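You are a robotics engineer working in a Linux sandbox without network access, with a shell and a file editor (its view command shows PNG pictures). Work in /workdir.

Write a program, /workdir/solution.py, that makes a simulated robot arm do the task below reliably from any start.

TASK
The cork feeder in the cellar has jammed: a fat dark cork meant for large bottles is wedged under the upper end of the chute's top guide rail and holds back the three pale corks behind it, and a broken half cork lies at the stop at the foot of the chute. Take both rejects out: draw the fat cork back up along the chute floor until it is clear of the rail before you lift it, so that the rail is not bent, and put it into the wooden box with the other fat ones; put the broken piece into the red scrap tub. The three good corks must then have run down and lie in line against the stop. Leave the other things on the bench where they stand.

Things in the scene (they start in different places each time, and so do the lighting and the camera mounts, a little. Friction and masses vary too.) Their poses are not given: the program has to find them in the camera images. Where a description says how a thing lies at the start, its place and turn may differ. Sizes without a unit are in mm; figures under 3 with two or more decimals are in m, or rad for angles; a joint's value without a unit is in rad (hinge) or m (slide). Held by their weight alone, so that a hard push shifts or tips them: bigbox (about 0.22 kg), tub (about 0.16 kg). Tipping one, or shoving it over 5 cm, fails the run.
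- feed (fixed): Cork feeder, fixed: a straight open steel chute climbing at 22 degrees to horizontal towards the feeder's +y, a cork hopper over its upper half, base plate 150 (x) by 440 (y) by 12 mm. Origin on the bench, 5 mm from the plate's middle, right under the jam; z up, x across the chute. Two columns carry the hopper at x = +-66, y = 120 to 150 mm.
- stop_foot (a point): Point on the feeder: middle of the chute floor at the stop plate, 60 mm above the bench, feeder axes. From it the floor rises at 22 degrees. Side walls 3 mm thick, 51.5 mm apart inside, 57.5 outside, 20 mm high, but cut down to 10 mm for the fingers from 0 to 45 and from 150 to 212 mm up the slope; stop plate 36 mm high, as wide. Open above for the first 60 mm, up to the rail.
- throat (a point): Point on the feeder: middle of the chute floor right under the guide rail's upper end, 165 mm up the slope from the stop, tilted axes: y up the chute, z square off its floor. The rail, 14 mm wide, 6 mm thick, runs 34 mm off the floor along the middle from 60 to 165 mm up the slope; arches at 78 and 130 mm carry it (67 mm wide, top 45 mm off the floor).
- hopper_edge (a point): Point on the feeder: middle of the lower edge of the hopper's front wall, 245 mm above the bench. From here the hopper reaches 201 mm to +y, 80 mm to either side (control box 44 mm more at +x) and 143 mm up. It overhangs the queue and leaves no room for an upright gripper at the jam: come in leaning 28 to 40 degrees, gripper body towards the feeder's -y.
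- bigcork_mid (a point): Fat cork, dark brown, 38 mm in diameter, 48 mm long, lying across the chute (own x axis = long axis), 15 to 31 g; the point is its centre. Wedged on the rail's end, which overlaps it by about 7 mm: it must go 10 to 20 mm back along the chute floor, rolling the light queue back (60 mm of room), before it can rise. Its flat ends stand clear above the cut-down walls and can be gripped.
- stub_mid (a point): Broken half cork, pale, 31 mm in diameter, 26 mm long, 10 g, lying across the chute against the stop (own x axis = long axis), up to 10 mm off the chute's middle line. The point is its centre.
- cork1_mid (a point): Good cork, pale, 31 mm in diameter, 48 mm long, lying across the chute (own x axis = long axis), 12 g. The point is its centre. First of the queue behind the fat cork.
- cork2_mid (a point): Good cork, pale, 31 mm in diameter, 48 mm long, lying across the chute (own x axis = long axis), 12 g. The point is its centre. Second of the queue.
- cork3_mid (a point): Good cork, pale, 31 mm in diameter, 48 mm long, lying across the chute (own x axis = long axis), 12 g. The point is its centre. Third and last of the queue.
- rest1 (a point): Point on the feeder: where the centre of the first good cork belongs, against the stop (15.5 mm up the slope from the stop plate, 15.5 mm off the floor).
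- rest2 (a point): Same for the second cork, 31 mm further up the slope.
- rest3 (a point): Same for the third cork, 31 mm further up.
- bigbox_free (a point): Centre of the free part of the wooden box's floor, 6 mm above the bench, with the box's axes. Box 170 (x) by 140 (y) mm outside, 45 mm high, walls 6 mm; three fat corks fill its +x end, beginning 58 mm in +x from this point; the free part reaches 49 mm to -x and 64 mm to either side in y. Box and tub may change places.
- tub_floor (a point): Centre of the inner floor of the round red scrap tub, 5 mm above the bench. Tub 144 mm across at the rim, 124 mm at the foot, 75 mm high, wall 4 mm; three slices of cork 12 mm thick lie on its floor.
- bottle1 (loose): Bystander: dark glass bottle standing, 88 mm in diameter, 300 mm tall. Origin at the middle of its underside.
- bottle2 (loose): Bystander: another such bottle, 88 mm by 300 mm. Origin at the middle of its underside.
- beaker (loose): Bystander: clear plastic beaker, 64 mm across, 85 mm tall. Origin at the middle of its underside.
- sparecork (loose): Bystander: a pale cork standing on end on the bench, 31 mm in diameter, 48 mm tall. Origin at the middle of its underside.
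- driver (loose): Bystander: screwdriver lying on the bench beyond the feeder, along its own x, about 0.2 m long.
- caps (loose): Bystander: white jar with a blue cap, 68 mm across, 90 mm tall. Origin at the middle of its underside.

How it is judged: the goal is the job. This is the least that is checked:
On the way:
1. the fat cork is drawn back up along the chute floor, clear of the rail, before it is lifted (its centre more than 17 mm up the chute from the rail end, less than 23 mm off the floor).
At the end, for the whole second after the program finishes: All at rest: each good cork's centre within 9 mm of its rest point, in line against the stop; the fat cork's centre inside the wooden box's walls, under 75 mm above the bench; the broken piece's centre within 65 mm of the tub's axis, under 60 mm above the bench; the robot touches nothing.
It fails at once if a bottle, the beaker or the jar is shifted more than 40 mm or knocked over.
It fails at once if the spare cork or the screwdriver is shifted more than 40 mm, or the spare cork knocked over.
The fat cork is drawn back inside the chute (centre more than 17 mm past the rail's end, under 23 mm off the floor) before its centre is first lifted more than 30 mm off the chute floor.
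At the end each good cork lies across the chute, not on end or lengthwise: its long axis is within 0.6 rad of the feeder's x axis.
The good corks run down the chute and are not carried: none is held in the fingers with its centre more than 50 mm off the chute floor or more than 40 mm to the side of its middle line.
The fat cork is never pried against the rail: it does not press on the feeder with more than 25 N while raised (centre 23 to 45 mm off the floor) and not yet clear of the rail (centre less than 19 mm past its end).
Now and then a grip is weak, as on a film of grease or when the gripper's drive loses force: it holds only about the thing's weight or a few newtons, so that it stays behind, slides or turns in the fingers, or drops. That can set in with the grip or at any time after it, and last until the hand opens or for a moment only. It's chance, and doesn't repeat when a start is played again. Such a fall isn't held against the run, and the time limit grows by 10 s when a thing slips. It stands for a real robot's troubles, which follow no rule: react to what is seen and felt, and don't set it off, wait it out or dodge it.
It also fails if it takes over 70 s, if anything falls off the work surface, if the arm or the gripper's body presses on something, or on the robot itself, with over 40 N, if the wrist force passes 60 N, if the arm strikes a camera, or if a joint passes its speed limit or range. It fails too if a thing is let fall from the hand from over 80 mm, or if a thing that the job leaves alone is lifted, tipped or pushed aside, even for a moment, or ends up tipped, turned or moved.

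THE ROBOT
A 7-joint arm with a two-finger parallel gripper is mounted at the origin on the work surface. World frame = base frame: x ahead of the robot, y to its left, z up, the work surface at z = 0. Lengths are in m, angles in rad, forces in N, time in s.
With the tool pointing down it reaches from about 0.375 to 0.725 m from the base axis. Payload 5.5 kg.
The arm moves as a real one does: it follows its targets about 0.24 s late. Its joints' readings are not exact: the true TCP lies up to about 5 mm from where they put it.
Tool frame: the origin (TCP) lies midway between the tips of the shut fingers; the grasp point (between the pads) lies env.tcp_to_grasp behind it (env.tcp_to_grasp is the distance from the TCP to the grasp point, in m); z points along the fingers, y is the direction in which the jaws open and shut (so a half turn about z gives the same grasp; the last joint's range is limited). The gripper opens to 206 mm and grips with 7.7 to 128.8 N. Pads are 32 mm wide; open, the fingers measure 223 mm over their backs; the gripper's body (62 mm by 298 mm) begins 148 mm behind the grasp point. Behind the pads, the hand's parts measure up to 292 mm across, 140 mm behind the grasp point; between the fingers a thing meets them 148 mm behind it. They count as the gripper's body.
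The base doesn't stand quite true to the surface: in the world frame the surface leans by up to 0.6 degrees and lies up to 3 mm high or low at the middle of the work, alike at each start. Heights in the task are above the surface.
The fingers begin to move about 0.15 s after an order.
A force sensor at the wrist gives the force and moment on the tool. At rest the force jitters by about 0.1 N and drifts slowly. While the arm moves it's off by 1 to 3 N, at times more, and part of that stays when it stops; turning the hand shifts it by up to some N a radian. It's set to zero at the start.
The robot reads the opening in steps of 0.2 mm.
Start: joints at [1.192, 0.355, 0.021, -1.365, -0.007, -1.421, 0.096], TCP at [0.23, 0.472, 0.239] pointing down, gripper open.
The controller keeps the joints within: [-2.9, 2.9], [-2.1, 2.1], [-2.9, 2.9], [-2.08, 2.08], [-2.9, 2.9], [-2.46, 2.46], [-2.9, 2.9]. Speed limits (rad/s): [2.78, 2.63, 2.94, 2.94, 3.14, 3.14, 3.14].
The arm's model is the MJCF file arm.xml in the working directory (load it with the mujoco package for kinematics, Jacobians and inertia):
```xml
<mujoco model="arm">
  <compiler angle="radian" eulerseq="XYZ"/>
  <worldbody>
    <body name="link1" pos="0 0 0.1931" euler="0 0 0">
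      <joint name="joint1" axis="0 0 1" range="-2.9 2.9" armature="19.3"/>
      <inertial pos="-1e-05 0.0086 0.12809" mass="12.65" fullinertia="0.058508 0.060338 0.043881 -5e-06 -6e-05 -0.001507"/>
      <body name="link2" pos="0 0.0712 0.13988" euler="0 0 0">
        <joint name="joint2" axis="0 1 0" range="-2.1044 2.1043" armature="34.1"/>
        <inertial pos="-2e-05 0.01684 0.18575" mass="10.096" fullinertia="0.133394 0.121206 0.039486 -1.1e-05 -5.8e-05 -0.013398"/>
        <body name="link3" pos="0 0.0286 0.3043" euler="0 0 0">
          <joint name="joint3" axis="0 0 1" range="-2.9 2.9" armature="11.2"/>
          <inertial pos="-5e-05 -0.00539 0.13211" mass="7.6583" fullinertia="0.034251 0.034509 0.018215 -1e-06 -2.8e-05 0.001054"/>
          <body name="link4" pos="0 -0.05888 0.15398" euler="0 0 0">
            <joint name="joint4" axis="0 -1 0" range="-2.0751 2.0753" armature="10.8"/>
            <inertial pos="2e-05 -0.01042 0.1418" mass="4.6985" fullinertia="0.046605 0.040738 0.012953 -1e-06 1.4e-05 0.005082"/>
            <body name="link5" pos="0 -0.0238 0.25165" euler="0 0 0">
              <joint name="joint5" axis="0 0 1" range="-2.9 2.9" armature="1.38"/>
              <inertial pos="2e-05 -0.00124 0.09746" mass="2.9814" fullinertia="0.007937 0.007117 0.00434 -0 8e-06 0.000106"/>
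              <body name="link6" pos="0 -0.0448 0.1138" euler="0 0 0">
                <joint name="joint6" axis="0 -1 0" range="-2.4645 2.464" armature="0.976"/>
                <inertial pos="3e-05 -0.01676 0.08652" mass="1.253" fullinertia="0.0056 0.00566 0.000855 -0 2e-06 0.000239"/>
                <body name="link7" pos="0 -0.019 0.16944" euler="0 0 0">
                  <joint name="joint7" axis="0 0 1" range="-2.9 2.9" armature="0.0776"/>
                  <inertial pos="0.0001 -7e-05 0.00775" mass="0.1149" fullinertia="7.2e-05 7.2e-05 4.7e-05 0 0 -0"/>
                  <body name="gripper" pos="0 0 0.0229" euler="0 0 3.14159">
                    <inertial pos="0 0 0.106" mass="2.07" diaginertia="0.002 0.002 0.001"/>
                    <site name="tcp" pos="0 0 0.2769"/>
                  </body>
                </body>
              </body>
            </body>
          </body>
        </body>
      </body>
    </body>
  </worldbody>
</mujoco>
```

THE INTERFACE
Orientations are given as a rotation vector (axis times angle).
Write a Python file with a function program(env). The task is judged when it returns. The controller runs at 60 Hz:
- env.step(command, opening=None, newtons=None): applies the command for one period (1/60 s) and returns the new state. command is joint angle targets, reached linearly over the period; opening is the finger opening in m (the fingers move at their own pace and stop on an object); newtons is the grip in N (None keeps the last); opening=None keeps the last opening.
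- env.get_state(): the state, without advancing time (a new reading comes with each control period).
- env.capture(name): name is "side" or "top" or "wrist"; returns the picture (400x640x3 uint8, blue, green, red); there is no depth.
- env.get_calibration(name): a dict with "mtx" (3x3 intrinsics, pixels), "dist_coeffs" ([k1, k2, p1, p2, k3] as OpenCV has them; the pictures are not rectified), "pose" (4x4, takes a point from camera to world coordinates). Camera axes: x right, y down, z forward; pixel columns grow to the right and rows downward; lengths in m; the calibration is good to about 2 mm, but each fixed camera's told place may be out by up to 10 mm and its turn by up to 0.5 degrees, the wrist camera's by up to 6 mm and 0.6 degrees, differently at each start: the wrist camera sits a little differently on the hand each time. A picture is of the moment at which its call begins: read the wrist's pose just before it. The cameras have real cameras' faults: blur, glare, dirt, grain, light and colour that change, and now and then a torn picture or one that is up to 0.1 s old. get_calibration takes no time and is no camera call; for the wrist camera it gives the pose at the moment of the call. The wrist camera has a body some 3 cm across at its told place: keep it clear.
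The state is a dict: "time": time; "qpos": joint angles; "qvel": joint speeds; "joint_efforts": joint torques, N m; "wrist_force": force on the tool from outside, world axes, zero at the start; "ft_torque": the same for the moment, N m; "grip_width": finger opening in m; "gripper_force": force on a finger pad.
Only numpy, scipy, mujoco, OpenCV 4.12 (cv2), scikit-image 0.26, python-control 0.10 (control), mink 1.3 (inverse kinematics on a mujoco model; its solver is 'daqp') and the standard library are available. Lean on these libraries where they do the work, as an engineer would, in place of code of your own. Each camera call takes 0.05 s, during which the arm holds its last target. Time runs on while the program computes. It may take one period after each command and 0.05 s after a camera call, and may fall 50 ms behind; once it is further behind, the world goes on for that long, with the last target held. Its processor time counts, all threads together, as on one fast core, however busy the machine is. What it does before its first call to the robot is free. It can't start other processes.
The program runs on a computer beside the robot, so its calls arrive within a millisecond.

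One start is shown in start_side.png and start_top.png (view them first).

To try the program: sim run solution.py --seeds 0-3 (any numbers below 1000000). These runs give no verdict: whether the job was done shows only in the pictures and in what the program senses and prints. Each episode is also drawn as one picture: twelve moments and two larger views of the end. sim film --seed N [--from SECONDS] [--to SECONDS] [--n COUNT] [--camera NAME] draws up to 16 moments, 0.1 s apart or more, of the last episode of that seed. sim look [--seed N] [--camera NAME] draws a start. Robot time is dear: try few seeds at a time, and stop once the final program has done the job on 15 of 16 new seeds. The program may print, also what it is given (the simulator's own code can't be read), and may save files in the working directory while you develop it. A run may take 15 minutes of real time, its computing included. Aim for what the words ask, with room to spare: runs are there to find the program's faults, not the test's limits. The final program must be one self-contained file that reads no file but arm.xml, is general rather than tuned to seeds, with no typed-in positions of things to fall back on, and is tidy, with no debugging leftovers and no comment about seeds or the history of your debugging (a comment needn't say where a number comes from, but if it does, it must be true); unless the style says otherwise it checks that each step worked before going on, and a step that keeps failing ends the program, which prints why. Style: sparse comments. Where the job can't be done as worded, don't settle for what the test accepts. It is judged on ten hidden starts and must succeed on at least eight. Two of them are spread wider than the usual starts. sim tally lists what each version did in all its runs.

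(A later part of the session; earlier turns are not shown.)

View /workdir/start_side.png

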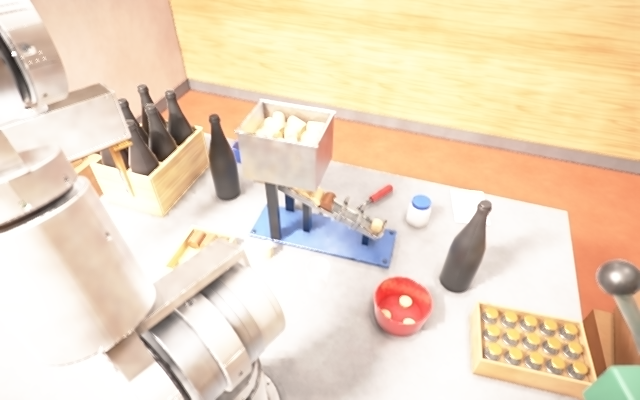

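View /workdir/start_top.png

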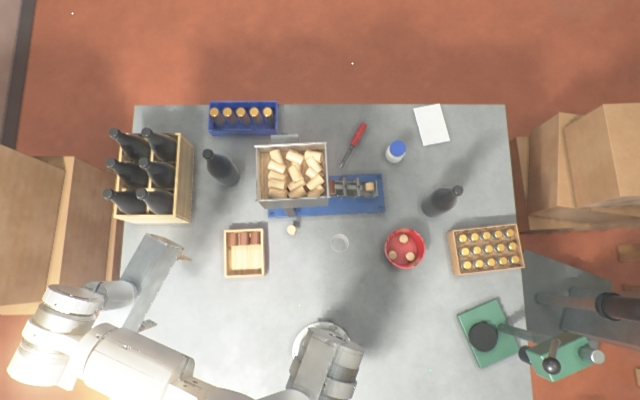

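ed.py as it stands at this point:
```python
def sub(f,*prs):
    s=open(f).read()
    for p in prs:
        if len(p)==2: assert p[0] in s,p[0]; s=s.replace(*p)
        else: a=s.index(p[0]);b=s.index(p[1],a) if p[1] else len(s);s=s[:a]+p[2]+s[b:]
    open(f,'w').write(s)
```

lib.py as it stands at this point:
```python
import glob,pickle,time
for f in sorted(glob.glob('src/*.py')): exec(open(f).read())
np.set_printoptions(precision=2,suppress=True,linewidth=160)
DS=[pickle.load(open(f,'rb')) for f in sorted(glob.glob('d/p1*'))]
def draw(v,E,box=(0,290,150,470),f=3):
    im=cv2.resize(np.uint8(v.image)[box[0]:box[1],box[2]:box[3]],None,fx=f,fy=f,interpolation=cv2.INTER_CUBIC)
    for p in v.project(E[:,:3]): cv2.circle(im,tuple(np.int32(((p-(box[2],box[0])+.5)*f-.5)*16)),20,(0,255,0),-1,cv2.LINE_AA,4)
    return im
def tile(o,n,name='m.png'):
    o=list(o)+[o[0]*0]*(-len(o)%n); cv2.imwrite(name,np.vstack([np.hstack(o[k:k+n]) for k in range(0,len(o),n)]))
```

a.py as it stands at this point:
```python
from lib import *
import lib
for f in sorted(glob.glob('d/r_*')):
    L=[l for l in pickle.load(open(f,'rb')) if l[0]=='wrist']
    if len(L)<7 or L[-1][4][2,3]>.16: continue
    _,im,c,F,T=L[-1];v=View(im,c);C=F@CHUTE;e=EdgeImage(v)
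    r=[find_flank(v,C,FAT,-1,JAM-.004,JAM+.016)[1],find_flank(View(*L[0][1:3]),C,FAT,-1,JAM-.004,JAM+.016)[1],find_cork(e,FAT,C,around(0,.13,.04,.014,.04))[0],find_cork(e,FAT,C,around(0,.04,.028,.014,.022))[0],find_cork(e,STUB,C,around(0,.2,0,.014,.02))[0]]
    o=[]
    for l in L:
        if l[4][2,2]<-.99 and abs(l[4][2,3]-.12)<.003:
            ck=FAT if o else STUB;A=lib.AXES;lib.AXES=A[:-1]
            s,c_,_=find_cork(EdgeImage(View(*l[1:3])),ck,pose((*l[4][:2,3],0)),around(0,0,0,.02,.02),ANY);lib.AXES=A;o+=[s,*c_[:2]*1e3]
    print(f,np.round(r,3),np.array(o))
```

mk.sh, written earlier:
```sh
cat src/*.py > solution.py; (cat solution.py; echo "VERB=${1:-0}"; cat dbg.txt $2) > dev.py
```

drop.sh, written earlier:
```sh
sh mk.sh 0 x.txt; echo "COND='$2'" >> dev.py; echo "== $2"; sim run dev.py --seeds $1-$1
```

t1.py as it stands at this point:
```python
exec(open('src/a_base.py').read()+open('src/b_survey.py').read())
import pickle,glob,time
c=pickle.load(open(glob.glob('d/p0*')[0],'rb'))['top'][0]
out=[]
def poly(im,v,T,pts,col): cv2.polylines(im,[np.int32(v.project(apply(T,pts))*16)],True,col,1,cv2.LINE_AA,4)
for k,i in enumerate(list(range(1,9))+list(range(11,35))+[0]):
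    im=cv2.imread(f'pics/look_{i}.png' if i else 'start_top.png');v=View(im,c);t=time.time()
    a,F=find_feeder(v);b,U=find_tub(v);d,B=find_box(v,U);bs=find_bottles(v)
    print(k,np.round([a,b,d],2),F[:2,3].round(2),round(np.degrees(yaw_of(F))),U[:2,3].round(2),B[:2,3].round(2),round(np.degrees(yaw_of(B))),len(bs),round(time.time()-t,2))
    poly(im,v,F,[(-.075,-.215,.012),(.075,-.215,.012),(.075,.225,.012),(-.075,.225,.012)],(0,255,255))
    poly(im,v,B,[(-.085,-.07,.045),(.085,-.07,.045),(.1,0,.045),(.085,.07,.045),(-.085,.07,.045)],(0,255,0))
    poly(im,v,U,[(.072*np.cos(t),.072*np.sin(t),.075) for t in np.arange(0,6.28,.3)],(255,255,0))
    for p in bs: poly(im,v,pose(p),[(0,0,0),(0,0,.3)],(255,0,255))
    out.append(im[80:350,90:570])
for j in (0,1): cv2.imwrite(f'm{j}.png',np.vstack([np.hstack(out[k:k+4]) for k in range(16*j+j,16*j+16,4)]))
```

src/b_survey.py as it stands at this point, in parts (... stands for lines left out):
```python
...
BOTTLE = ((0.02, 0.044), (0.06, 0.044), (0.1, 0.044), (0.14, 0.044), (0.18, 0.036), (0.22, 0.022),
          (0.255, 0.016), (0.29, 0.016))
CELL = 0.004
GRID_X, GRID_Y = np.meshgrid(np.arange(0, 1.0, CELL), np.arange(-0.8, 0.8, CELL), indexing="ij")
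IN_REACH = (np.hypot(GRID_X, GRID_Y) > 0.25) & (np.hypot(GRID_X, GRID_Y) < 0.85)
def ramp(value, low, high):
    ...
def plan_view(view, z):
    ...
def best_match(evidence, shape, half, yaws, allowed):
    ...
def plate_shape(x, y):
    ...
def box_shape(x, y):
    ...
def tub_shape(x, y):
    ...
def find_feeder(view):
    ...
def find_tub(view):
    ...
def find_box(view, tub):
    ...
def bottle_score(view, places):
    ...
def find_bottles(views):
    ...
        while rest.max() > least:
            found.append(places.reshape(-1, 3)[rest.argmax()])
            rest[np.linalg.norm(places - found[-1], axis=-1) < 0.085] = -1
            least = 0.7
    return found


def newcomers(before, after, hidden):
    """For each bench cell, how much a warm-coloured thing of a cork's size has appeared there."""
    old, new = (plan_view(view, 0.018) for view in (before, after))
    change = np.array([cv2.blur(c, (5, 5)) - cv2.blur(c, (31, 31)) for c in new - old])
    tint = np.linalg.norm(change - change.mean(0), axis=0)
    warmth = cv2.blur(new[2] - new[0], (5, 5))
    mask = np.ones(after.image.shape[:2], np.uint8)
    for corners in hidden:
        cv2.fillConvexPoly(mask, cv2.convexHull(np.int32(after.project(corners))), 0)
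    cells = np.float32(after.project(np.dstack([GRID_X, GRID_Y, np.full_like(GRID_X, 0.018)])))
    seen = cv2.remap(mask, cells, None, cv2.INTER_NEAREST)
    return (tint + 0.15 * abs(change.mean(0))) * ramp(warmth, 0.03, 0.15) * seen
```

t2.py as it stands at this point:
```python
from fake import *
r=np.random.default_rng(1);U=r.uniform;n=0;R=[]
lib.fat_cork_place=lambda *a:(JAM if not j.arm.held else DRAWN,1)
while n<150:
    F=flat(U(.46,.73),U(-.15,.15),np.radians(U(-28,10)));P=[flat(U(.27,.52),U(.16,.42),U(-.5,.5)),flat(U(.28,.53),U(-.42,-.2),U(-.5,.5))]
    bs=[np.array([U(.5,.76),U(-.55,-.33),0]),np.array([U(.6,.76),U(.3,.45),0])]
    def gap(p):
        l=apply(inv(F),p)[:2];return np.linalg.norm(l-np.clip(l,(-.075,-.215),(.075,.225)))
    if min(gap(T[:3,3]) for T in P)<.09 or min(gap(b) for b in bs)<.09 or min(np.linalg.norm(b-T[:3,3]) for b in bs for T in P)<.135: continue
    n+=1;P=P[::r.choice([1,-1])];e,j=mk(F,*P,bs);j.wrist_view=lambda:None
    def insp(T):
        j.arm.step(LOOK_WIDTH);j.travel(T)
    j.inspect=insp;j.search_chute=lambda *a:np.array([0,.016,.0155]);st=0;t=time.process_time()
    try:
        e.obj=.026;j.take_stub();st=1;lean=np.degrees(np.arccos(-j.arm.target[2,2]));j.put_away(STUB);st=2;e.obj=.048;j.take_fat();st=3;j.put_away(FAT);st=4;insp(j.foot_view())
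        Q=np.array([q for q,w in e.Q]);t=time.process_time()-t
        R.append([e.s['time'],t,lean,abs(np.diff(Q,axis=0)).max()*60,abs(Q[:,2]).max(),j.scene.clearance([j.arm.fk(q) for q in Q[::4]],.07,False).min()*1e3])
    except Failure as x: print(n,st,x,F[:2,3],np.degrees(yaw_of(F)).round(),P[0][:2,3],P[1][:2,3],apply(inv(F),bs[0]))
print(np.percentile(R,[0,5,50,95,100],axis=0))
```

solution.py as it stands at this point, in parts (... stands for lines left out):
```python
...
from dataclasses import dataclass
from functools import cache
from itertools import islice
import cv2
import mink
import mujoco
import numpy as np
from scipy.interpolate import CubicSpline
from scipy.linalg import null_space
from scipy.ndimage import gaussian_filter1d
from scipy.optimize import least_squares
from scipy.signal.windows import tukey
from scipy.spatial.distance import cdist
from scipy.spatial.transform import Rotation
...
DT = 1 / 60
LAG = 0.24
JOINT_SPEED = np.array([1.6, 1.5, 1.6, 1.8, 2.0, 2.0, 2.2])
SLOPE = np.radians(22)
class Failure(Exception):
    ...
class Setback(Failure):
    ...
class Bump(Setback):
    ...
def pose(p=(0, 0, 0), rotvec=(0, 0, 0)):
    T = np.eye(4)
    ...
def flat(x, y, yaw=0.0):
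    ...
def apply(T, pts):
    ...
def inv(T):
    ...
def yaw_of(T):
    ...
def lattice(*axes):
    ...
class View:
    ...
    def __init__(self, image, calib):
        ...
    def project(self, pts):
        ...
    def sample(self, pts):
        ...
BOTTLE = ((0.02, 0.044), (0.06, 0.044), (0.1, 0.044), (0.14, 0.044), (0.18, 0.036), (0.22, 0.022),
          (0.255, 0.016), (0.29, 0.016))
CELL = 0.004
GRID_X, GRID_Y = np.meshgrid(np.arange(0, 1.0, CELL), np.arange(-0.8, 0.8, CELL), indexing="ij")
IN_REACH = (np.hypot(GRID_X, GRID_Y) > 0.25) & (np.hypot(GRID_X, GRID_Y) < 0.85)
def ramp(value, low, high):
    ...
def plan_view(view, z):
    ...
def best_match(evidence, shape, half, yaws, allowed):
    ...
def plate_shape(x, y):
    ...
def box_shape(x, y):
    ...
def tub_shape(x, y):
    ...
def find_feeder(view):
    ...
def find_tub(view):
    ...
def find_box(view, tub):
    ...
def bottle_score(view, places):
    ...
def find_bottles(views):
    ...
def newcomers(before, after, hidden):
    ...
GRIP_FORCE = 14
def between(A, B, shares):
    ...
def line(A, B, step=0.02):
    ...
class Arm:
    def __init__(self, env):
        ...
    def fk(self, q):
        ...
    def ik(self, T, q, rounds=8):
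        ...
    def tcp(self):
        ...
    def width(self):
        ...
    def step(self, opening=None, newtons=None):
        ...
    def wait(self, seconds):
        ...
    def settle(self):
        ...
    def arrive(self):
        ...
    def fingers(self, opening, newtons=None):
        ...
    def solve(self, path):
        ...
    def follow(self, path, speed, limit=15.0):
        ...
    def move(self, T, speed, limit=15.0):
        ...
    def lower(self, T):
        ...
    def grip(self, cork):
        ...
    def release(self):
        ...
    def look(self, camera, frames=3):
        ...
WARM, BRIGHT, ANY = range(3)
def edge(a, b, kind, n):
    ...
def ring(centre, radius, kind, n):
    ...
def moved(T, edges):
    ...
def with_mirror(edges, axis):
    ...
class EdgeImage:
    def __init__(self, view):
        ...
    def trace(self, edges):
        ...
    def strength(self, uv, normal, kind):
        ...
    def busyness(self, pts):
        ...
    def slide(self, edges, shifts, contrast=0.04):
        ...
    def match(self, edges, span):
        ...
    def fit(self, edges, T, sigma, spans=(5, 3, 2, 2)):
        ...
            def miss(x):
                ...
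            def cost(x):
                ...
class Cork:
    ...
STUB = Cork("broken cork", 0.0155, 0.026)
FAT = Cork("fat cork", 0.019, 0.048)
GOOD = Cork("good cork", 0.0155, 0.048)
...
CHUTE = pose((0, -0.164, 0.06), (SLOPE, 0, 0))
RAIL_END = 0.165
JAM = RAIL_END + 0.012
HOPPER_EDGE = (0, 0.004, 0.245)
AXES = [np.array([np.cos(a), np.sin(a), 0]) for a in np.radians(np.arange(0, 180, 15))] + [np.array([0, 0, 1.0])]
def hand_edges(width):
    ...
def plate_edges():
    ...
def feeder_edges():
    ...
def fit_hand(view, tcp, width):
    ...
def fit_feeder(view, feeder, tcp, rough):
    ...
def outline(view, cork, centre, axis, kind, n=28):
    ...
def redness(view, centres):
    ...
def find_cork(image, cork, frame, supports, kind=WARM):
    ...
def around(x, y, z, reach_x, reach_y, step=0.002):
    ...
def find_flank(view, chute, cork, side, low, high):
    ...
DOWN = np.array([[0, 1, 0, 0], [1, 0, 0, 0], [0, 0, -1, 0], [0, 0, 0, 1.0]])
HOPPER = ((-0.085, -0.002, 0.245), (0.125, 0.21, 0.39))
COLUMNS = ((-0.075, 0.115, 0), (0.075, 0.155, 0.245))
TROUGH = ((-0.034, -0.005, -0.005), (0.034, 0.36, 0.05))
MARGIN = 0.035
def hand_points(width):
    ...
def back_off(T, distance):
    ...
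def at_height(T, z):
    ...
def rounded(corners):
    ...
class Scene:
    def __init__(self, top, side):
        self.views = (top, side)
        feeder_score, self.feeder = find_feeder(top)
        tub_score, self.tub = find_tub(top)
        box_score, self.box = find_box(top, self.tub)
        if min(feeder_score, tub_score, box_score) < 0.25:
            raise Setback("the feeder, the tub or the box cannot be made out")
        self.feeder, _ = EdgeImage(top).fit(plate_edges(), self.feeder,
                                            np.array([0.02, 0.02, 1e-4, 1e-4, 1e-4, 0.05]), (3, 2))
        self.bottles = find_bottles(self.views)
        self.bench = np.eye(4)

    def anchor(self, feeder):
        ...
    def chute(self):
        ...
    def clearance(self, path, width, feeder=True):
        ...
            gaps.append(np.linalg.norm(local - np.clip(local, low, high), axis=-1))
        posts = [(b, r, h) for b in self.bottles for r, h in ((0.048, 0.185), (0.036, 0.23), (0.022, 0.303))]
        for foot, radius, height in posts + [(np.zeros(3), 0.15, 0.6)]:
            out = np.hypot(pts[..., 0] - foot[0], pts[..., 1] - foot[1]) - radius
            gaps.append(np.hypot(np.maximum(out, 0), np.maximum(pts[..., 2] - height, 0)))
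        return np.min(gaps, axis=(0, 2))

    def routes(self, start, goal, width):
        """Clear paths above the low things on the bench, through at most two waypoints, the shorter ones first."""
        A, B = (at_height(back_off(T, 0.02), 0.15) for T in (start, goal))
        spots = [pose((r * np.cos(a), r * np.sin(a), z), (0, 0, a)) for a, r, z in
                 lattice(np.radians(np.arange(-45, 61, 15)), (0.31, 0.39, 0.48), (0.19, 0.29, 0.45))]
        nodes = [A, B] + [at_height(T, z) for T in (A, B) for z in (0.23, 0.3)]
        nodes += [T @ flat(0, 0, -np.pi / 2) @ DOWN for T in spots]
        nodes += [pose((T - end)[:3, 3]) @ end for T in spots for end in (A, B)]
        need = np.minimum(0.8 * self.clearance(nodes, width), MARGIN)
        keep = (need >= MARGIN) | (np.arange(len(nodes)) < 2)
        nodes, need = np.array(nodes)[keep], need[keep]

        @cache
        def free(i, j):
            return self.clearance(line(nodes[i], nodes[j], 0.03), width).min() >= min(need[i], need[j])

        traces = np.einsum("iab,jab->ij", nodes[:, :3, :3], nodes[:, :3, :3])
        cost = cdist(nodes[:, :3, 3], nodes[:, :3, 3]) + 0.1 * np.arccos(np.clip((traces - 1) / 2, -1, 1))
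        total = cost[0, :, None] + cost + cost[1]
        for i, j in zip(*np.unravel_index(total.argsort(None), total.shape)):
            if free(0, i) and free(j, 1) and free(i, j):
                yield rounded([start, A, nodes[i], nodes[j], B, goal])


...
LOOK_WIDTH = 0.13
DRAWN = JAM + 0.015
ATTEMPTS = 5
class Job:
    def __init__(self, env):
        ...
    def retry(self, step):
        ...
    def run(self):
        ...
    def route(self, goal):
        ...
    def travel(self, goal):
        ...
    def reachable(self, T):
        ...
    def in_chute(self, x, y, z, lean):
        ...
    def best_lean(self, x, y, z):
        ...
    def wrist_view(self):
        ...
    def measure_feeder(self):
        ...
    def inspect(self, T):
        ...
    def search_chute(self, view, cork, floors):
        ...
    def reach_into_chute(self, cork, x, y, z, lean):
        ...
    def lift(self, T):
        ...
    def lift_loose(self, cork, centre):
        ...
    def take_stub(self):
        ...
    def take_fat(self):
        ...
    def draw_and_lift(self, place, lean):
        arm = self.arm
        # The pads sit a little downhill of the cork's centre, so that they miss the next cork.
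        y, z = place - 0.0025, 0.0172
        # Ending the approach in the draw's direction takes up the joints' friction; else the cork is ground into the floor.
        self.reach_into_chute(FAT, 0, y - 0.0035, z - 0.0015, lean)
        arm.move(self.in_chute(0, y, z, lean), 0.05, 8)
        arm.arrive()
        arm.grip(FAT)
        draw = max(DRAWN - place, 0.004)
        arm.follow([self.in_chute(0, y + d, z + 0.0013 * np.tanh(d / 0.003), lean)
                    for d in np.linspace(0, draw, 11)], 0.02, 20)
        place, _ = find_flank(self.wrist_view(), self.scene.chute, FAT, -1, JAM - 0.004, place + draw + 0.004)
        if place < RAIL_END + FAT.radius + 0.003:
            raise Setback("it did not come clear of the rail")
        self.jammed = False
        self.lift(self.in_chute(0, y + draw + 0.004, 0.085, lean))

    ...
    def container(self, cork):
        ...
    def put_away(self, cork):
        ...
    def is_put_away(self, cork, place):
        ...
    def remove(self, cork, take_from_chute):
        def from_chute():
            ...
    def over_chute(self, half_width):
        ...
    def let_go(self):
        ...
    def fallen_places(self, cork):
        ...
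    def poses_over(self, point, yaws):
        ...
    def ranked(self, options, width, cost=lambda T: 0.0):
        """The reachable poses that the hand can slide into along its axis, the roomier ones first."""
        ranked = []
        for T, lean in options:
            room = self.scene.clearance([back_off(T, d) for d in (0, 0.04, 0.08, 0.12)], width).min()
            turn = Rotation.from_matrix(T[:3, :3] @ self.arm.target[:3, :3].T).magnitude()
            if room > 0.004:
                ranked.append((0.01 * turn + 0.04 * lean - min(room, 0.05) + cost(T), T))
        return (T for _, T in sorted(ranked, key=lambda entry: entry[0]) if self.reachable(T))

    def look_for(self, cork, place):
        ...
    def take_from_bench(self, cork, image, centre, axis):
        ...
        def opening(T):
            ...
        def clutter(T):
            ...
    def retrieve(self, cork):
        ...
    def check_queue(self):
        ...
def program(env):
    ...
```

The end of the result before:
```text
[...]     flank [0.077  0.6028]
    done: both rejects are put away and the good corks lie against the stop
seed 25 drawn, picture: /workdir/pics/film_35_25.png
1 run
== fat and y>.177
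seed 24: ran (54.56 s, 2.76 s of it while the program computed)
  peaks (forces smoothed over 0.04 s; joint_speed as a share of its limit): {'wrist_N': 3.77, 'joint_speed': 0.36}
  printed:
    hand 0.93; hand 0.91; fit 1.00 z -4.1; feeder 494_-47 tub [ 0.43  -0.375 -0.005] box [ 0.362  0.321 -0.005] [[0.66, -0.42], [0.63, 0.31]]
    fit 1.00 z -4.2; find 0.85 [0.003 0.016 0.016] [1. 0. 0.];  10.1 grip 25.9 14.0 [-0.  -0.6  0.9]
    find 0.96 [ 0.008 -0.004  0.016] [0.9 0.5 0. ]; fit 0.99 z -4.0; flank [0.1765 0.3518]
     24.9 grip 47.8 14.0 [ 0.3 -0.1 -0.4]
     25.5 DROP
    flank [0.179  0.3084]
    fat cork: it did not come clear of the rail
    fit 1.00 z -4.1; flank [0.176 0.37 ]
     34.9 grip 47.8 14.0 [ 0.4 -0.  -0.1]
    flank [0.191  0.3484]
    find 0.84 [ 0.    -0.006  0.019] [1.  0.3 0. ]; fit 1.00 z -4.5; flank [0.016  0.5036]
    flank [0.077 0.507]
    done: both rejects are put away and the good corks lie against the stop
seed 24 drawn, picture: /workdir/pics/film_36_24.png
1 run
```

```bash
cd /workdir; python - <<'E'
from ed import sub
sub('src/b_survey.py',("def newcomers",'''def find_glass(views):
    """Places that look dark at a bottle's shoulder height in all views, such as bottles packed in a crate."""
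    dark = np.ones(GRID_X.shape, np.uint8)
    for view in views:
        colour = plan_view(view, 0.2)
        dark &= (colour.max(0) < -0.3) & (np.ptp(colour, axis=0) < 0.35)
    dark = cv2.morphologyEx(cv2.medianBlur(dark, 5), cv2.MORPH_OPEN, np.ones((8, 8)))
    return np.dstack([GRID_X, GRID_Y])[::4, ::4][dark[::4, ::4] > 0]


def newcomers'''))
E
cat > a.py <<'E'
from lib import *
o=[]
for f in sorted(glob.glob('d/r_*'))[:16]:
    L=pickle.load(open(f,'rb'));vs=[View(*l[1:3]) for l in L[:2]];g=find_glass(vs);b=np.array(find_bottles(vs))
    im=np.uint8(vs[0].sample(np.dstack([GRID_X,GRID_Y,GRID_X*0+.2])))
    for p in g: cv2.circle(im,(int((p[1]+.8)/CELL),int(p[0]/CELL)),1,(0,255,0),-1)
    for p in b: cv2.circle(im,(int((p[1]+.8)/CELL),int(p[0]/CELL)),11,(255,0,255),1)
    o.append(im[::-1,::-1])
tile(o,4)
vs=[View(*DS[3][k][:2]) for k in ('top','side','start')]
tile([np.uint8(v.sample(np.dstack([GRID_X,GRID_Y,GRID_X*0+z])))[::-1,::-1][30:170,:140].repeat(2,0).repeat(2,1) for v in vs for z in (.1,.12,.14,.16,.18)],5,'m0.png')
E
python a.py
```

View /workdir/m.png

View /workdir/m0.png

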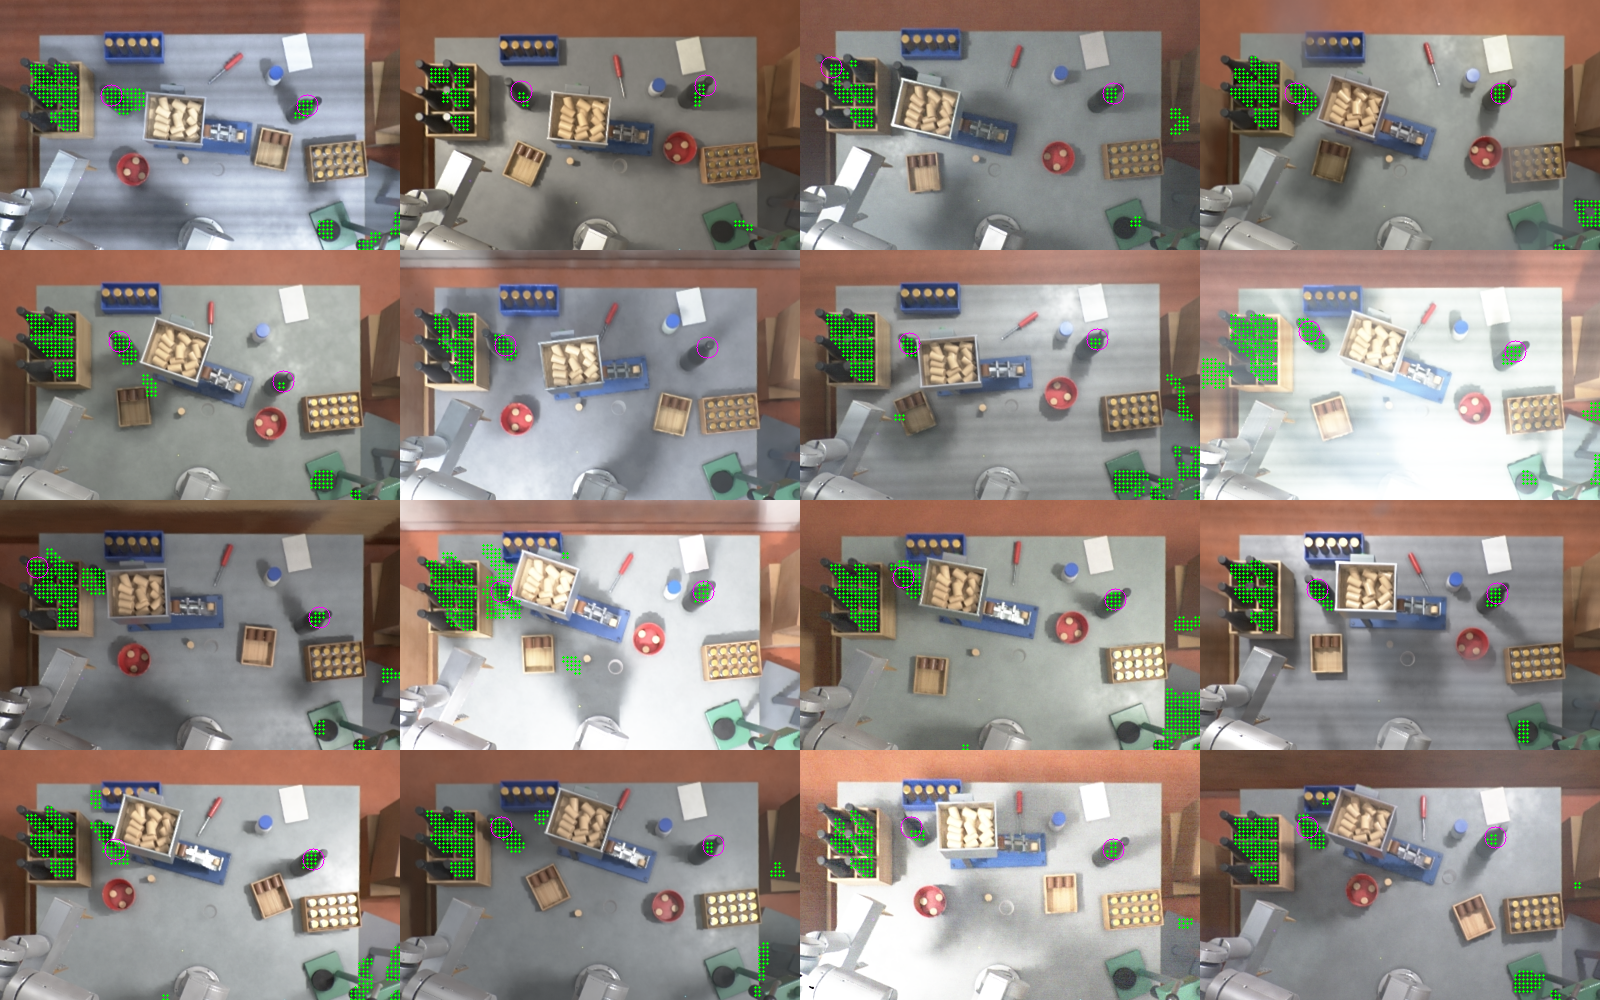

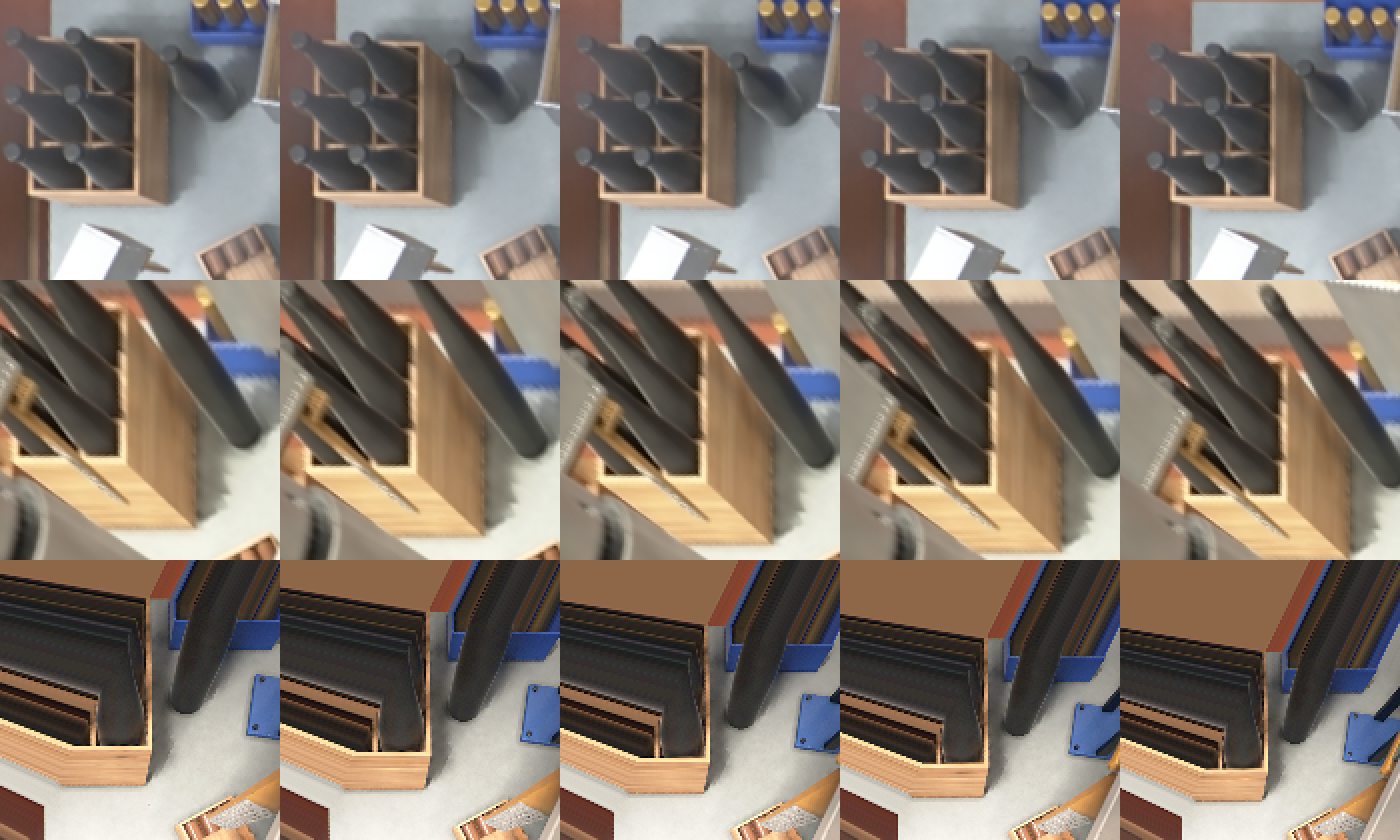

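```bash
cd /workdir; python - <<'E'
from ed import sub
sub('src/f_plan.py',("        self.bench = np.eye(4)","        self.glass = find_glass(self.views)\n        self.bench = np.eye(4)"),
("    def routes",'''    def crowding(self, T):
        """How far the hand comes within 60 mm of what may be glass."""
        return 0.06 - cdist(apply(T, hand_points(0))[:, :2], self.glass).min(initial=0.06)

    def routes'''))
sub('src/g_job.py',("                ranked.append((0.01 * turn + 0.04 * lean - min(room, 0.05) + cost(T), T))","                tightness = 0.4 * self.scene.crowding(T) - min(room, 0.05)\n                ranked.append((tightness + 0.01 * turn + 0.04 * lean + cost(T), T))"),
("        # Ending the approach in the draw's direction takes up the joints' friction; else the cork is ground into the floor.","        # The approach ends in the draw's direction, so that no joint has to reverse once the cork is held."))
E
sh mk.sh 0; sed -i 's/^lib.fat_cork_place=.*/lib.find_flank=lambda *a:(DRAWN,1);lib.find_cork=lambda *a:(1,0,0);lib.EdgeImage=lambda v:0/; s/e.obj=.026;/e.obj=.026;j.jammed=True;j.scene.glass=np.zeros((0,2));j.over_foot=j.in_chute(0,.025,.085,j.best_lean(0,.025,.085));/; s/j.foot_view()/j.over_foot/' t2.py; python t2.py | tail; sed -n '/^# -* the job/,$p' solution.py; wc solution.py; awk 'length>120' solution.py
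```

```text
47 2 there is no clear way to [0.73 0.   0.19] [0.73 0.03] 7.0 [0.41 0.37] [ 0.38 -0.35] [-0.19 -0.39  0.  ]
77 0 the hand has no room at the chute [ 0.72 -0.13] 1.0 [0.29 0.2 ] [ 0.49 -0.28] [ 0.03 -0.39  0.  ]
142 0 the hand has no room at the chute [ 0.72 -0.11] -0.0 [ 0.51 -0.36] [0.34 0.23] [-0.14 -0.37  0.  ]
[[ 31.9    0.23   0.     1.01   0.02  14.82]
 [ 32.74   0.25  10.1    1.1    0.02  23.5 ]
 [ 34.43   0.4   22.     1.3    0.02  42.98]
 [ 36.55   1.22  22.     1.77   0.5   86.48]
 [ 37.12   1.71  22.     1.86   0.75 116.14]]
# ---------------------------------------------------------------- the job

LOOK_WIDTH = 0.13
DRAWN = JAM + 0.015
ATTEMPTS = 5


class Job:
    def __init__(self, env):
        self.arm = Arm(env)
        self.home, self.home_width = self.arm.target, self.arm.width
        self.scene = self.retry(lambda: Scene(self.arm.look("top", 5), self.arm.look("side")))
        self.mount, share = fit_hand(self.arm.look("wrist"), self.arm.tcp, self.arm.width)
        self.mount_known = share > 0.6
        self.jammed = True
        self.over_foot = self.in_chute(0, 0.025, 0.085, self.best_lean(0, 0.025, 0.085))

    def retry(self, step):
        for _ in range(ATTEMPTS - 1):
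            try:
                return step()
            except Setback:
                self.arm.wait(0.3)
        return step()

    def run(self):
        self.arm.step(LOOK_WIDTH)
        self.travel(self.over_foot)
        self.retry(self.measure_feeder)
        self.remove(STUB, self.take_stub)
        self.remove(FAT, self.take_fat)
        self.retry(self.check_queue)

    # -- moving

    def route(self, goal):
        arm = self.arm
        paths = islice(self.scene.routes(arm.target, goal, max(arm.width, arm.opening)), 60)
        return next((path for path in paths if arm.solve(path)), None)

    def travel(self, goal):
        if np.allclose(goal, self.arm.target, atol=0.002):
            return
        path = self.route(goal)
        if path is None:
            raise Setback(f"there is no clear way to {goal[:3, 3].round(3)}")
        self.arm.follow(path, 0.55)

    def reachable(self, T):
        return self.arm.ik(T, self.arm.q, 25) is not None

    def in_chute(self, x, y, z, lean):
        return self.scene.chute @ pose((x, y, z), (np.radians(lean) - SLOPE, 0, 0)) @ DOWN

    def best_lean(self, x, y, z):
        """The lean, as near square to the floor as reach and the bottles allow, at a point of the chute."""
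        for margin in (0.02, 0.005):
            for lean in (22, 15, 8, 0):
                T = self.in_chute(x, y, z, lean)
                if self.scene.clearance([T], 0.07, feeder=False)[0] > margin and self.reachable(back_off(T, 0.025)):
                    return lean
        raise Setback("the hand has no room at the chute")

    # -- looking

    def wrist_view(self):
        self.arm.settle()
        tcp, view = self.arm.tcp, self.arm.look("wrist")
        view.T = tcp @ inv(self.mount) @ inv(tcp) @ view.T
        return view

    def measure_feeder(self):
        arm = self.arm
        arm.settle()
        mount, share = fit_hand(arm.look("wrist"), arm.tcp, arm.width)
        if share > 0.6:
            self.mount = between(self.mount, mount, [0.5])[0] if self.mount_known else mount
            self.mount_known = True
        feeder, share = fit_feeder(self.wrist_view(), self.scene.feeder, arm.tcp, rough=True)
        if share < 0.65 or not self.mount_known:
            arm.move(arm.target @ pose((0.005, 0.008, -0.005)), 0.1)
            raise Setback("the wrist camera cannot make out the feeder and the fingers")
        self.scene.anchor(feeder)

    def inspect(self, T):
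        """Look at the chute from about the pose T, and bring the feeder's pose up to date."""
        self.arm.step(LOOK_WIDTH)
        self.travel(T)
        if self.arm.width < LOOK_WIDTH - 0.01:
            self.arm.fingers(LOOK_WIDTH)
        view = self.wrist_view()
        feeder, share = fit_feeder(view, self.scene.feeder, self.arm.tcp, rough=False)
        if share > 0.7:
            self.scene.feeder = feeder
        return view

    def search_chute(self, view, cork, floors):
        """Centre of a cork lying on one of the stretches (y from, y to, height) of the chute, or None."""
        image = EdgeImage(view)
        for a, b, z in floors:
            supports = around(0, (a + b) / 2, z, 0.014, (b - a) / 2, 0.001)
            score, centre, _ = find_cork(image, cork, self.scene.chute, supports)
            if score > (0.62 if z else 0.48):
                return centre
        return None

    # -- taking a reject out of the chute

    def reach_into_chute(self, cork, x, y, z, lean):
        arm = self.arm
        arm.step(max(cork.length, 2 * cork.radius) + 0.018)
        arm.follow(rounded([arm.target, self.in_chute(x, y, max(z + 0.04, 0.072), lean),
                            self.in_chute(x, y, z + 0.028, lean)]), 0.2)
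        if arm.lower(self.in_chute(x, y, z, lean)) > 0.008:
            raise Setback("the fingers met something on the way down")

    def lift(self, T):
        path = line(self.arm.target, T, 0.002)
        self.arm.follow(path, np.interp(np.arange(len(path) - 1), (3, 20), (0.015, 0.12)), 16)

    def lift_loose(self, cork, centre):
        """Take a cork that the rail does not hold, with the fingertips above the walls and the arches."""
        x, y, z = centre
        y = 0.022 if y < 0.032 else min(y, 0.052) if y < 0.066 else y
        z = max(z - 0.006, 0.014 if y < 0.032 else 0.024 if y < 0.066 else 0.049)
        lean = min(self.best_lean(x, y, height) for height in (z, 0.06, 0.085))
        self.reach_into_chute(cork, x, y, z + 0.016 * np.sin(SLOPE - np.radians(lean)), lean)
        self.arm.grip(cork)
        self.lift(self.in_chute(x, max(y, 0.04), max(z + 0.04, 0.085), lean))

    def take_stub(self):
        view = self.inspect(self.over_foot)
        centre = self.search_chute(view, STUB, [(0.012, 0.05, 0), (0.06, 0.14, 0.04)])
        if centre is not None:
            self.lift_loose(STUB, centre)
        return centre is not None

    def take_fat(self):
        y, z, lean = (0.15, 0.09, 31) if self.reachable(self.in_chute(0, 0.145, 0.115, 31)) else (0.171, 0.072, 28.5)
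        over_jam = self.in_chute(0, y, z, lean)
        # Once dropped, it may also lie on top of the rail or of the good corks.
        for T, perch in ((over_jam, (0.085, 0.17, 0.04)), (self.over_foot, (0.015, 0.06, 0.028))):
            view = self.inspect(T)
            place, plainness = find_flank(view, self.scene.chute, FAT, -1, JAM - 0.004, JAM + 0.016)
            if self.jammed or plainness > 0.06:
                self.travel(over_jam)
                self.draw_and_lift(JAM if self.jammed else place, lean)
                return True
            centre = self.search_chute(view, FAT, [perch])
            if centre is not None:
                self.lift_loose(FAT, centre)
                return True
        return False

    def draw_and_lift(self, place, lean):
        arm = self.arm
        # The pads sit a little downhill of the cork's centre, so that they miss the next cork.
        y, z = place - 0.0025, 0.0172
        # The approach ends in the draw's direction, so that no joint has to reverse once the cork is held.
        self.reach_into_chute(FAT, 0, y - 0.0035, z - 0.0015, lean)
        arm.move(self.in_chute(0, y, z, lean), 0.05, 8)
        arm.arrive()
        arm.grip(FAT)
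        draw = max(DRAWN - place, 0.004)
        arm.follow([self.in_chute(0, y + d, z + 0.0013 * np.tanh(d / 0.003), lean)
                    for d in np.linspace(0, draw, 11)], 0.02, 20)
        place, _ = find_flank(self.wrist_view(), self.scene.chute, FAT, -1, JAM - 0.004, place + draw + 0.004)
        if place < RAIL_END + FAT.radius + 0.003:
            raise Setback("it did not come clear of the rail")
        self.jammed = False
        self.lift(self.in_chute(0, y + draw + 0.004, 0.085, lean))

    # -- putting it away

    def container(self, cork):
        """The frame of the place where a reject is set down."""
        return self.scene.box @ pose((-0.026, 0, 0.006)) if cork is FAT else self.scene.tub @ pose((0, 0, 0.017))

    def put_away(self, cork):
        arm = self.arm
        low = self.container(cork) @ pose((0, 0, cork.radius + 0.002))
        options = [(low @ flat(0, 0, yaw) @ DOWN, 0) for yaw in np.radians(np.arange(0, 360, 15))]
        for drop in islice(self.ranked(options, arm.width), 4):
            path = self.route(back_off(drop, 0.022))
            if path is not None:
                break
        else:
            raise Failure(f"the hand has no room to put the {cork.name} away")
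        arm.follow(path, 0.3)
        if arm.lower(drop) > 0.03:
            raise Failure(f"the {cork.name} does not go into its container")
        arm.release()
        arm.move(at_height(arm.target, 0.12), 0.3)
        score, _, _ = find_cork(EdgeImage(self.wrist_view()), cork, self.container(cork),
                                around(0, 0, 0, 0.024, 0.024), ANY)
        if score < 0.38:
            raise Setback("it is not to be seen in its container")

    def is_put_away(self, cork, place):
        x, y, _ = apply(inv(self.scene.box if cork is FAT else self.scene.tub), place)
        return max(abs(x) - 0.079, abs(y) - 0.064) < 0 if cork is FAT else np.hypot(x, y) < 0.065

    def remove(self, cork, take_from_chute):
        def from_chute():
            taken = take_from_chute()
            if taken:
                self.put_away(cork)
            return taken

        ways = order = [from_chute, lambda: self.retrieve(cork)]
        for _ in range(ATTEMPTS):
            try:
                if any(way() for way in order):
                    return
                print(f"{cork.name}: it is nowhere to be seen")
            except Setback as setback:
                print(f"{cork.name}: {setback}")
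                order = ways if self.over_chute(0.05) else ways[::-1]
                self.let_go()
        raise Failure(f"the {cork.name} could not be put away in {ATTEMPTS} attempts")

    def over_chute(self, half_width):
        x, y, _ = apply(inv(self.scene.chute), self.arm.tcp[:3, 3])
        return abs(x) < half_width and y > 0

    def let_go(self):
        """After a setback: open the hand, unless that would drop something, and back out."""
        arm = self.arm
        arm.settle()
        height = (inv(self.scene.chute) @ arm.target if self.over_chute(0.03) else arm.target)[2, 3]
        if arm.held and arm.width > arm.held and height > 0.065:
            raise Failure("the hand is stuck with a cork in it")
        arm.release()
        if height < 0.075:
            arm.move(back_off(arm.target, 0.085 - height), 0.12, 30)

    # -- a reject that fell

    def fallen_places(self, cork):
        """Where the bench has changed since the start, seen with the arm back where it was then."""
        arm, scene = self.arm, self.scene
        self.travel(self.home)
        arm.fingers(self.home_width)
        hidden = [apply(inv(scene.bench) @ frame, lattice(*zip(*box)))
                  for frame, box in ((scene.chute, TROUGH), (scene.feeder, HOPPER))]
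        hidden.append(apply(self.home, hand_points(self.home_width)))
        top, side = (newcomers(old, arm.look(name, 5), hidden) for old, name in zip(scene.views, ("top", "side")))
        score = (top + 0.25 * (side + cv2.dilate(side, np.ones((9, 9))))) * (np.hypot(GRID_X, GRID_Y) > 0.18)
        if cork is FAT:  # the broken cork has changed the tub already
            score[np.hypot(GRID_X - scene.tub[0, 3], GRID_Y - scene.tub[1, 3]) < 0.07] *= 0.2
        places = []
        while len(places) < 3 and score.max() > 0.04:
            x, y = GRID_X.flat[score.argmax()], GRID_Y.flat[score.argmax()]
            places.append(apply(scene.bench, (x, y, 0)))
            score[np.hypot(GRID_X - x, GRID_Y - y) < 0.06] = 0
        return places

    def poses_over(self, point, yaws):
        """Tool poses at a point, upright or leaning in the plane of the pads, each with its lean."""
        return [(pose(point, (0, 0, yaw)) @ pose((0, 0, 0.008 * abs(lean)), (lean, 0, 0)) @ DOWN, abs(lean))
                for lean in np.radians((0, 20, -20, 40, -40)) for yaw in yaws]

    def ranked(self, options, width, cost=lambda T: 0.0):
        """The reachable poses that the hand can slide into along its axis, the roomier ones first."""
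        ranked = []
        for T, lean in options:
            room = self.scene.clearance([back_off(T, d) for d in (0, 0.04, 0.08, 0.12)], width).min()
            turn = Rotation.from_matrix(T[:3, :3] @ self.arm.target[:3, :3].T).magnitude()
            if room > 0.004:
                tightness = 0.4 * self.scene.crowding(T) - min(room, 0.05)
                ranked.append((tightness + 0.01 * turn + 0.04 * lean + cost(T), T))
        return (T for _, T in sorted(ranked, key=lambda entry: entry[0]) if self.reachable(T))

    def look_for(self, cork, place):
        """Look closely at a place on the bench: the picture and the cork's centre and axis, or None."""
        scene = self.scene
        T = next(self.ranked(self.poses_over(place + (0, 0, 0.02), np.radians(np.arange(0, 360, 30))), 0.03), None)
        if T is None:
            return None
        self.arm.step(0.09)
        self.travel(back_off(T, 0.11 / -T[2, 2]))
        on_plate = (abs(apply(inv(scene.feeder), place)[:2]) < (0.075, 0.22)).all()
        contained = self.is_put_away(FAT, place) or self.is_put_away(STUB, place)
        floor = place[2] + (0.012 if on_plate else 0.007 if contained else 0)
        centre = np.r_[place[:2], np.inf]
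        for _ in range(8):
            image, before = EdgeImage(self.wrist_view()), centre
            score, centre, axis = find_cork(image, cork, np.eye(4), around(*before[:2], floor, 0.03, 0.03),
                                            ANY if contained else WARM)
            if score < 0.45:
                break
            if np.linalg.norm(centre - before) < 0.003:
                return image, centre, axis
        return None

    def take_from_bench(self, cork, image, centre, axis):
        arm = self.arm
        heading = np.arctan2(axis[1], axis[0])

        def opening(T):
            return (cork.length if abs(T[:3, 1] @ axis) > 0.7 else 2 * cork.radius) + 0.014

        def clutter(T):
            back = opening(T) / 2 + np.array([0.002, 0.008, 0.014])
            sweep = lattice(np.linspace(-0.02, 0.02, 9), np.r_[back, -back], (0.005, -0.015, -0.04, -0.07))
            return 0.3 * image.busyness(apply(T, sweep))

        yaws = heading + np.radians(np.arange(0, 360, 30 if axis[2] else 90))
        grasp = next(self.ranked(self.poses_over(centre - (0, 0, 0.004), yaws), 0.06, clutter), None)
        if grasp is None:
            raise Failure(f"the {cork.name} fell where the hand cannot get at it")
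        arm.step(opening(grasp))
        self.travel(back_off(grasp, 0.1 / -grasp[2, 2]))
        arm.move(back_off(grasp, 0.03), 0.12, 5)
        if arm.lower(grasp) > 0.012:
            raise Setback("the fingers met something on the way down")
        arm.grip(cork)
        arm.move(back_off(grasp, 0.1 / -grasp[2, 2]), 0.25)

    def retrieve(self, cork):
        """Find a fallen reject and put it away; returns False if it is not found."""
        for place in self.fallen_places(cork):
            if self.is_put_away(cork, place):
                return True
            found = self.look_for(cork, place)
            if found:
                self.take_from_bench(cork, *found)
                self.put_away(cork)
                return True
        return False

    # -- the good corks

    def check_queue(self):
        view = self.inspect(self.over_foot)
        for side, rest in ((-1, GOOD.radius), (1, 5 * GOOD.radius)):
            _, plainness = find_flank(view, self.scene.chute, GOOD, side, rest - 0.003, rest + 0.004)
            if plainness < 0.08:
                raise Setback("the good corks do not lie in line against the stop")


def program(env):
    try:
        Job(env).run()
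    except Failure as failure:
        print(f"stopped: {failure}")
    else:
        print("done: both rejects are put away and the good corks lie against the stop")
 1041  5523 45147 solution.py
    return lattice(np.arange(x - reach_x, x + reach_x + 1e-6, step), np.arange(y - reach_y, y + reach_y + 1e-6, step), [z])
```

```bash
cd /workdir; python - <<'E'
from ed import sub
sub('src/g_job.py',
("        y = 0.022 if y","        lean = min(",'''        if y < 0.032:  # at the cut-down walls
            y, lowest = 0.022, 0.014
        elif y < 0.066:  # short of the first arch
            y, lowest = min(y, 0.052), 0.024
        else:
            lowest = 0.049
        z = max(z - 0.006, lowest)
'''),
("        height = (inv(self.scene.chute) @ arm.target if self.over_chute(0.03) else arm.target)[2, 3]\n","        ground, clear = (self.scene.chute, 0.085) if self.over_chute(0.03) else (self.scene.bench, 0.125)\n        height = (inv(ground) @ arm.target)[2, 3]\n"),
("        if height < 0.075:\n            arm.move(back_off(arm.target, 0.085 - height), 0.12, 30)","        if height < clear - 0.01:\n            arm.move(back_off(arm.target, clear - height), 0.12, 30)"),
("                return image, centre, axis\n","                return (image, centre, axis) if contained or scene.was_bare(centre) else None\n"),
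("from about the pose T","from the pose T"))
sub('src/f_plan.py',("    def crowding",'''    def was_bare(self, point):
        """Whether nothing cork-coloured, such as the spare cork, was at a point at the start."""
        x, y, z = apply(inv(self.bench), point)
        b, _, r = plan_view(self.views[0], z)
        return (r - b)[np.hypot(GRID_X - x, GRID_Y - y) < 0.008].mean() < 0.2

    def crowding'''))
sub('src/e_models.py',("    return lattice(np.arange(x - reach_x, x + reach_x + 1e-6, step), np.arange(y - reach_y, y + reach_y + 1e-6, step), [z])","    return lattice(*(np.arange(-reach, reach + 1e-6, step) for reach in (reach_x, reach_y, 0))) + (x, y, z)"))
E
cat > x2.txt <<'E'
Job.best_lean=lambda s,*a:0 if s.scene.tub[1,3]<0 else 8
_r=Job.reachable
Job.reachable=lambda s,T:abs(T[2,2]+.857)>.01 and _r(s,T)
E
sh mk.sh 0 x2.txt; sim run dev.py --seeds 26-27 | grep -v drawn; sh drop.sh 28 'not fat and x<-.06'
```

```text
seed 26: ran (41.12 s, 1.22 s of it while the program computed)
  peaks (forces smoothed over 0.04 s; joint_speed as a share of its limit): {'wrist_N': 3.59, 'joint_speed': 0.45}
  printed:
    hand 0.79; hand 0.86; fit 0.95 z -5.0; feeder 569_63 tub [ 0.307 -0.351 -0.008] box [ 0.327  0.341 -0.005] [[0.61, -0.38], [0.64, 0.36]]
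    fit 0.95 z -5.1; find 0.82 [-0.005  0.015  0.016] [1. 0. 0.];   8.9 grip 25.9 14.0 [ 0.1 -0.3  0.8]
    find 0.80 [ 0.002 -0.002  0.016] [1. 0. 0.]; fit 0.99 z -5.5; flank [0.1755 0.2039]
     24.4 grip 47.8 14.0 [ 0.2 -0.1 -0.1]
    flank [0.19   0.2411]
    find 0.77 [0.002 0.    0.019] [0.3 1.  0. ]; fit 0.96 z -4.6; flank [0.0125 0.3919]
    flank [0.078  0.3198]
    done: both rejects are put away and the good corks lie against the stop
seed 27: ran (42.53 s, 1.81 s of it while the program computed)
  peaks (forces smoothed over 0.04 s; joint_speed as a share of its limit): {'wrist_N': 3.24, 'joint_speed': 0.5}
  printed:
    hand 0.94; hand 0.98; fit 0.99 z -5.0; feeder 546_-27 tub [ 0.273  0.323 -0.008] box [ 0.362 -0.309 -0.007] [[0.5, -0.42], [0.69, 0.39]]
    fit 1.00 z -4.9; find 0.97 [0.004 0.015 0.016] [1. 0. 0.];   9.7 grip 25.9 14.0 [-0.  -0.4  1.1]
    find 0.95 [0.004 0.002 0.016] [-1.   0.3  0. ]; fit 0.96 z -5.0; flank [0.1765 0.4355]
     28.4 grip 47.8 14.0 [ 0.3  0.4 -0.6]
    flank [0.1905 0.318 ]
    find 0.74 [0.    0.    0.019] [1. 0. 0.]; fit 0.99 z -4.7; flank [0.014  0.6482]
    flank [0.077  0.6201]
    done: both rejects are put away and the good corks lie against the stop
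2 run
== not fat and x<-.06
seed 28: stopped at 25.59 s: the force at the wrist passed 60 N (25.59 s, 1.14 s of it while the program computed)
  peaks (forces smoothed over 0.04 s; joint_speed as a share of its limit): {'wrist_N': 63.5, 'joint_speed': 0.5}
  printed:
    hand 0.92; hand 0.82; fit 0.98 z -4.6; feeder 638_-52 tub [ 0.324  0.4   -0.009] box [ 0.395 -0.317 -0.006] [[0.54, -0.41], [0.69, 0.4]]
    fit 0.98 z -4.7; find 0.86 [-0.007  0.015  0.016] [1. 0. 0.];   9.4 grip 25.9 14.0 [-0.1 -0.7  1.1]
     12.7 DROP
    broken cork: it slipped from the fingers
     18.4 places [[0.468, -0.085, -0.006], [0.353, 0.476, -0.009]]
    find 0.93 [ 0.466 -0.085  0.009] [0.7 0.7 0. ]; find 0.93 [ 0.466 -0.085  0.009] [0.7 0.7 0. ]; 
seed 28 drawn, picture: /workdir/pics/film_39_28.png
1 run
```

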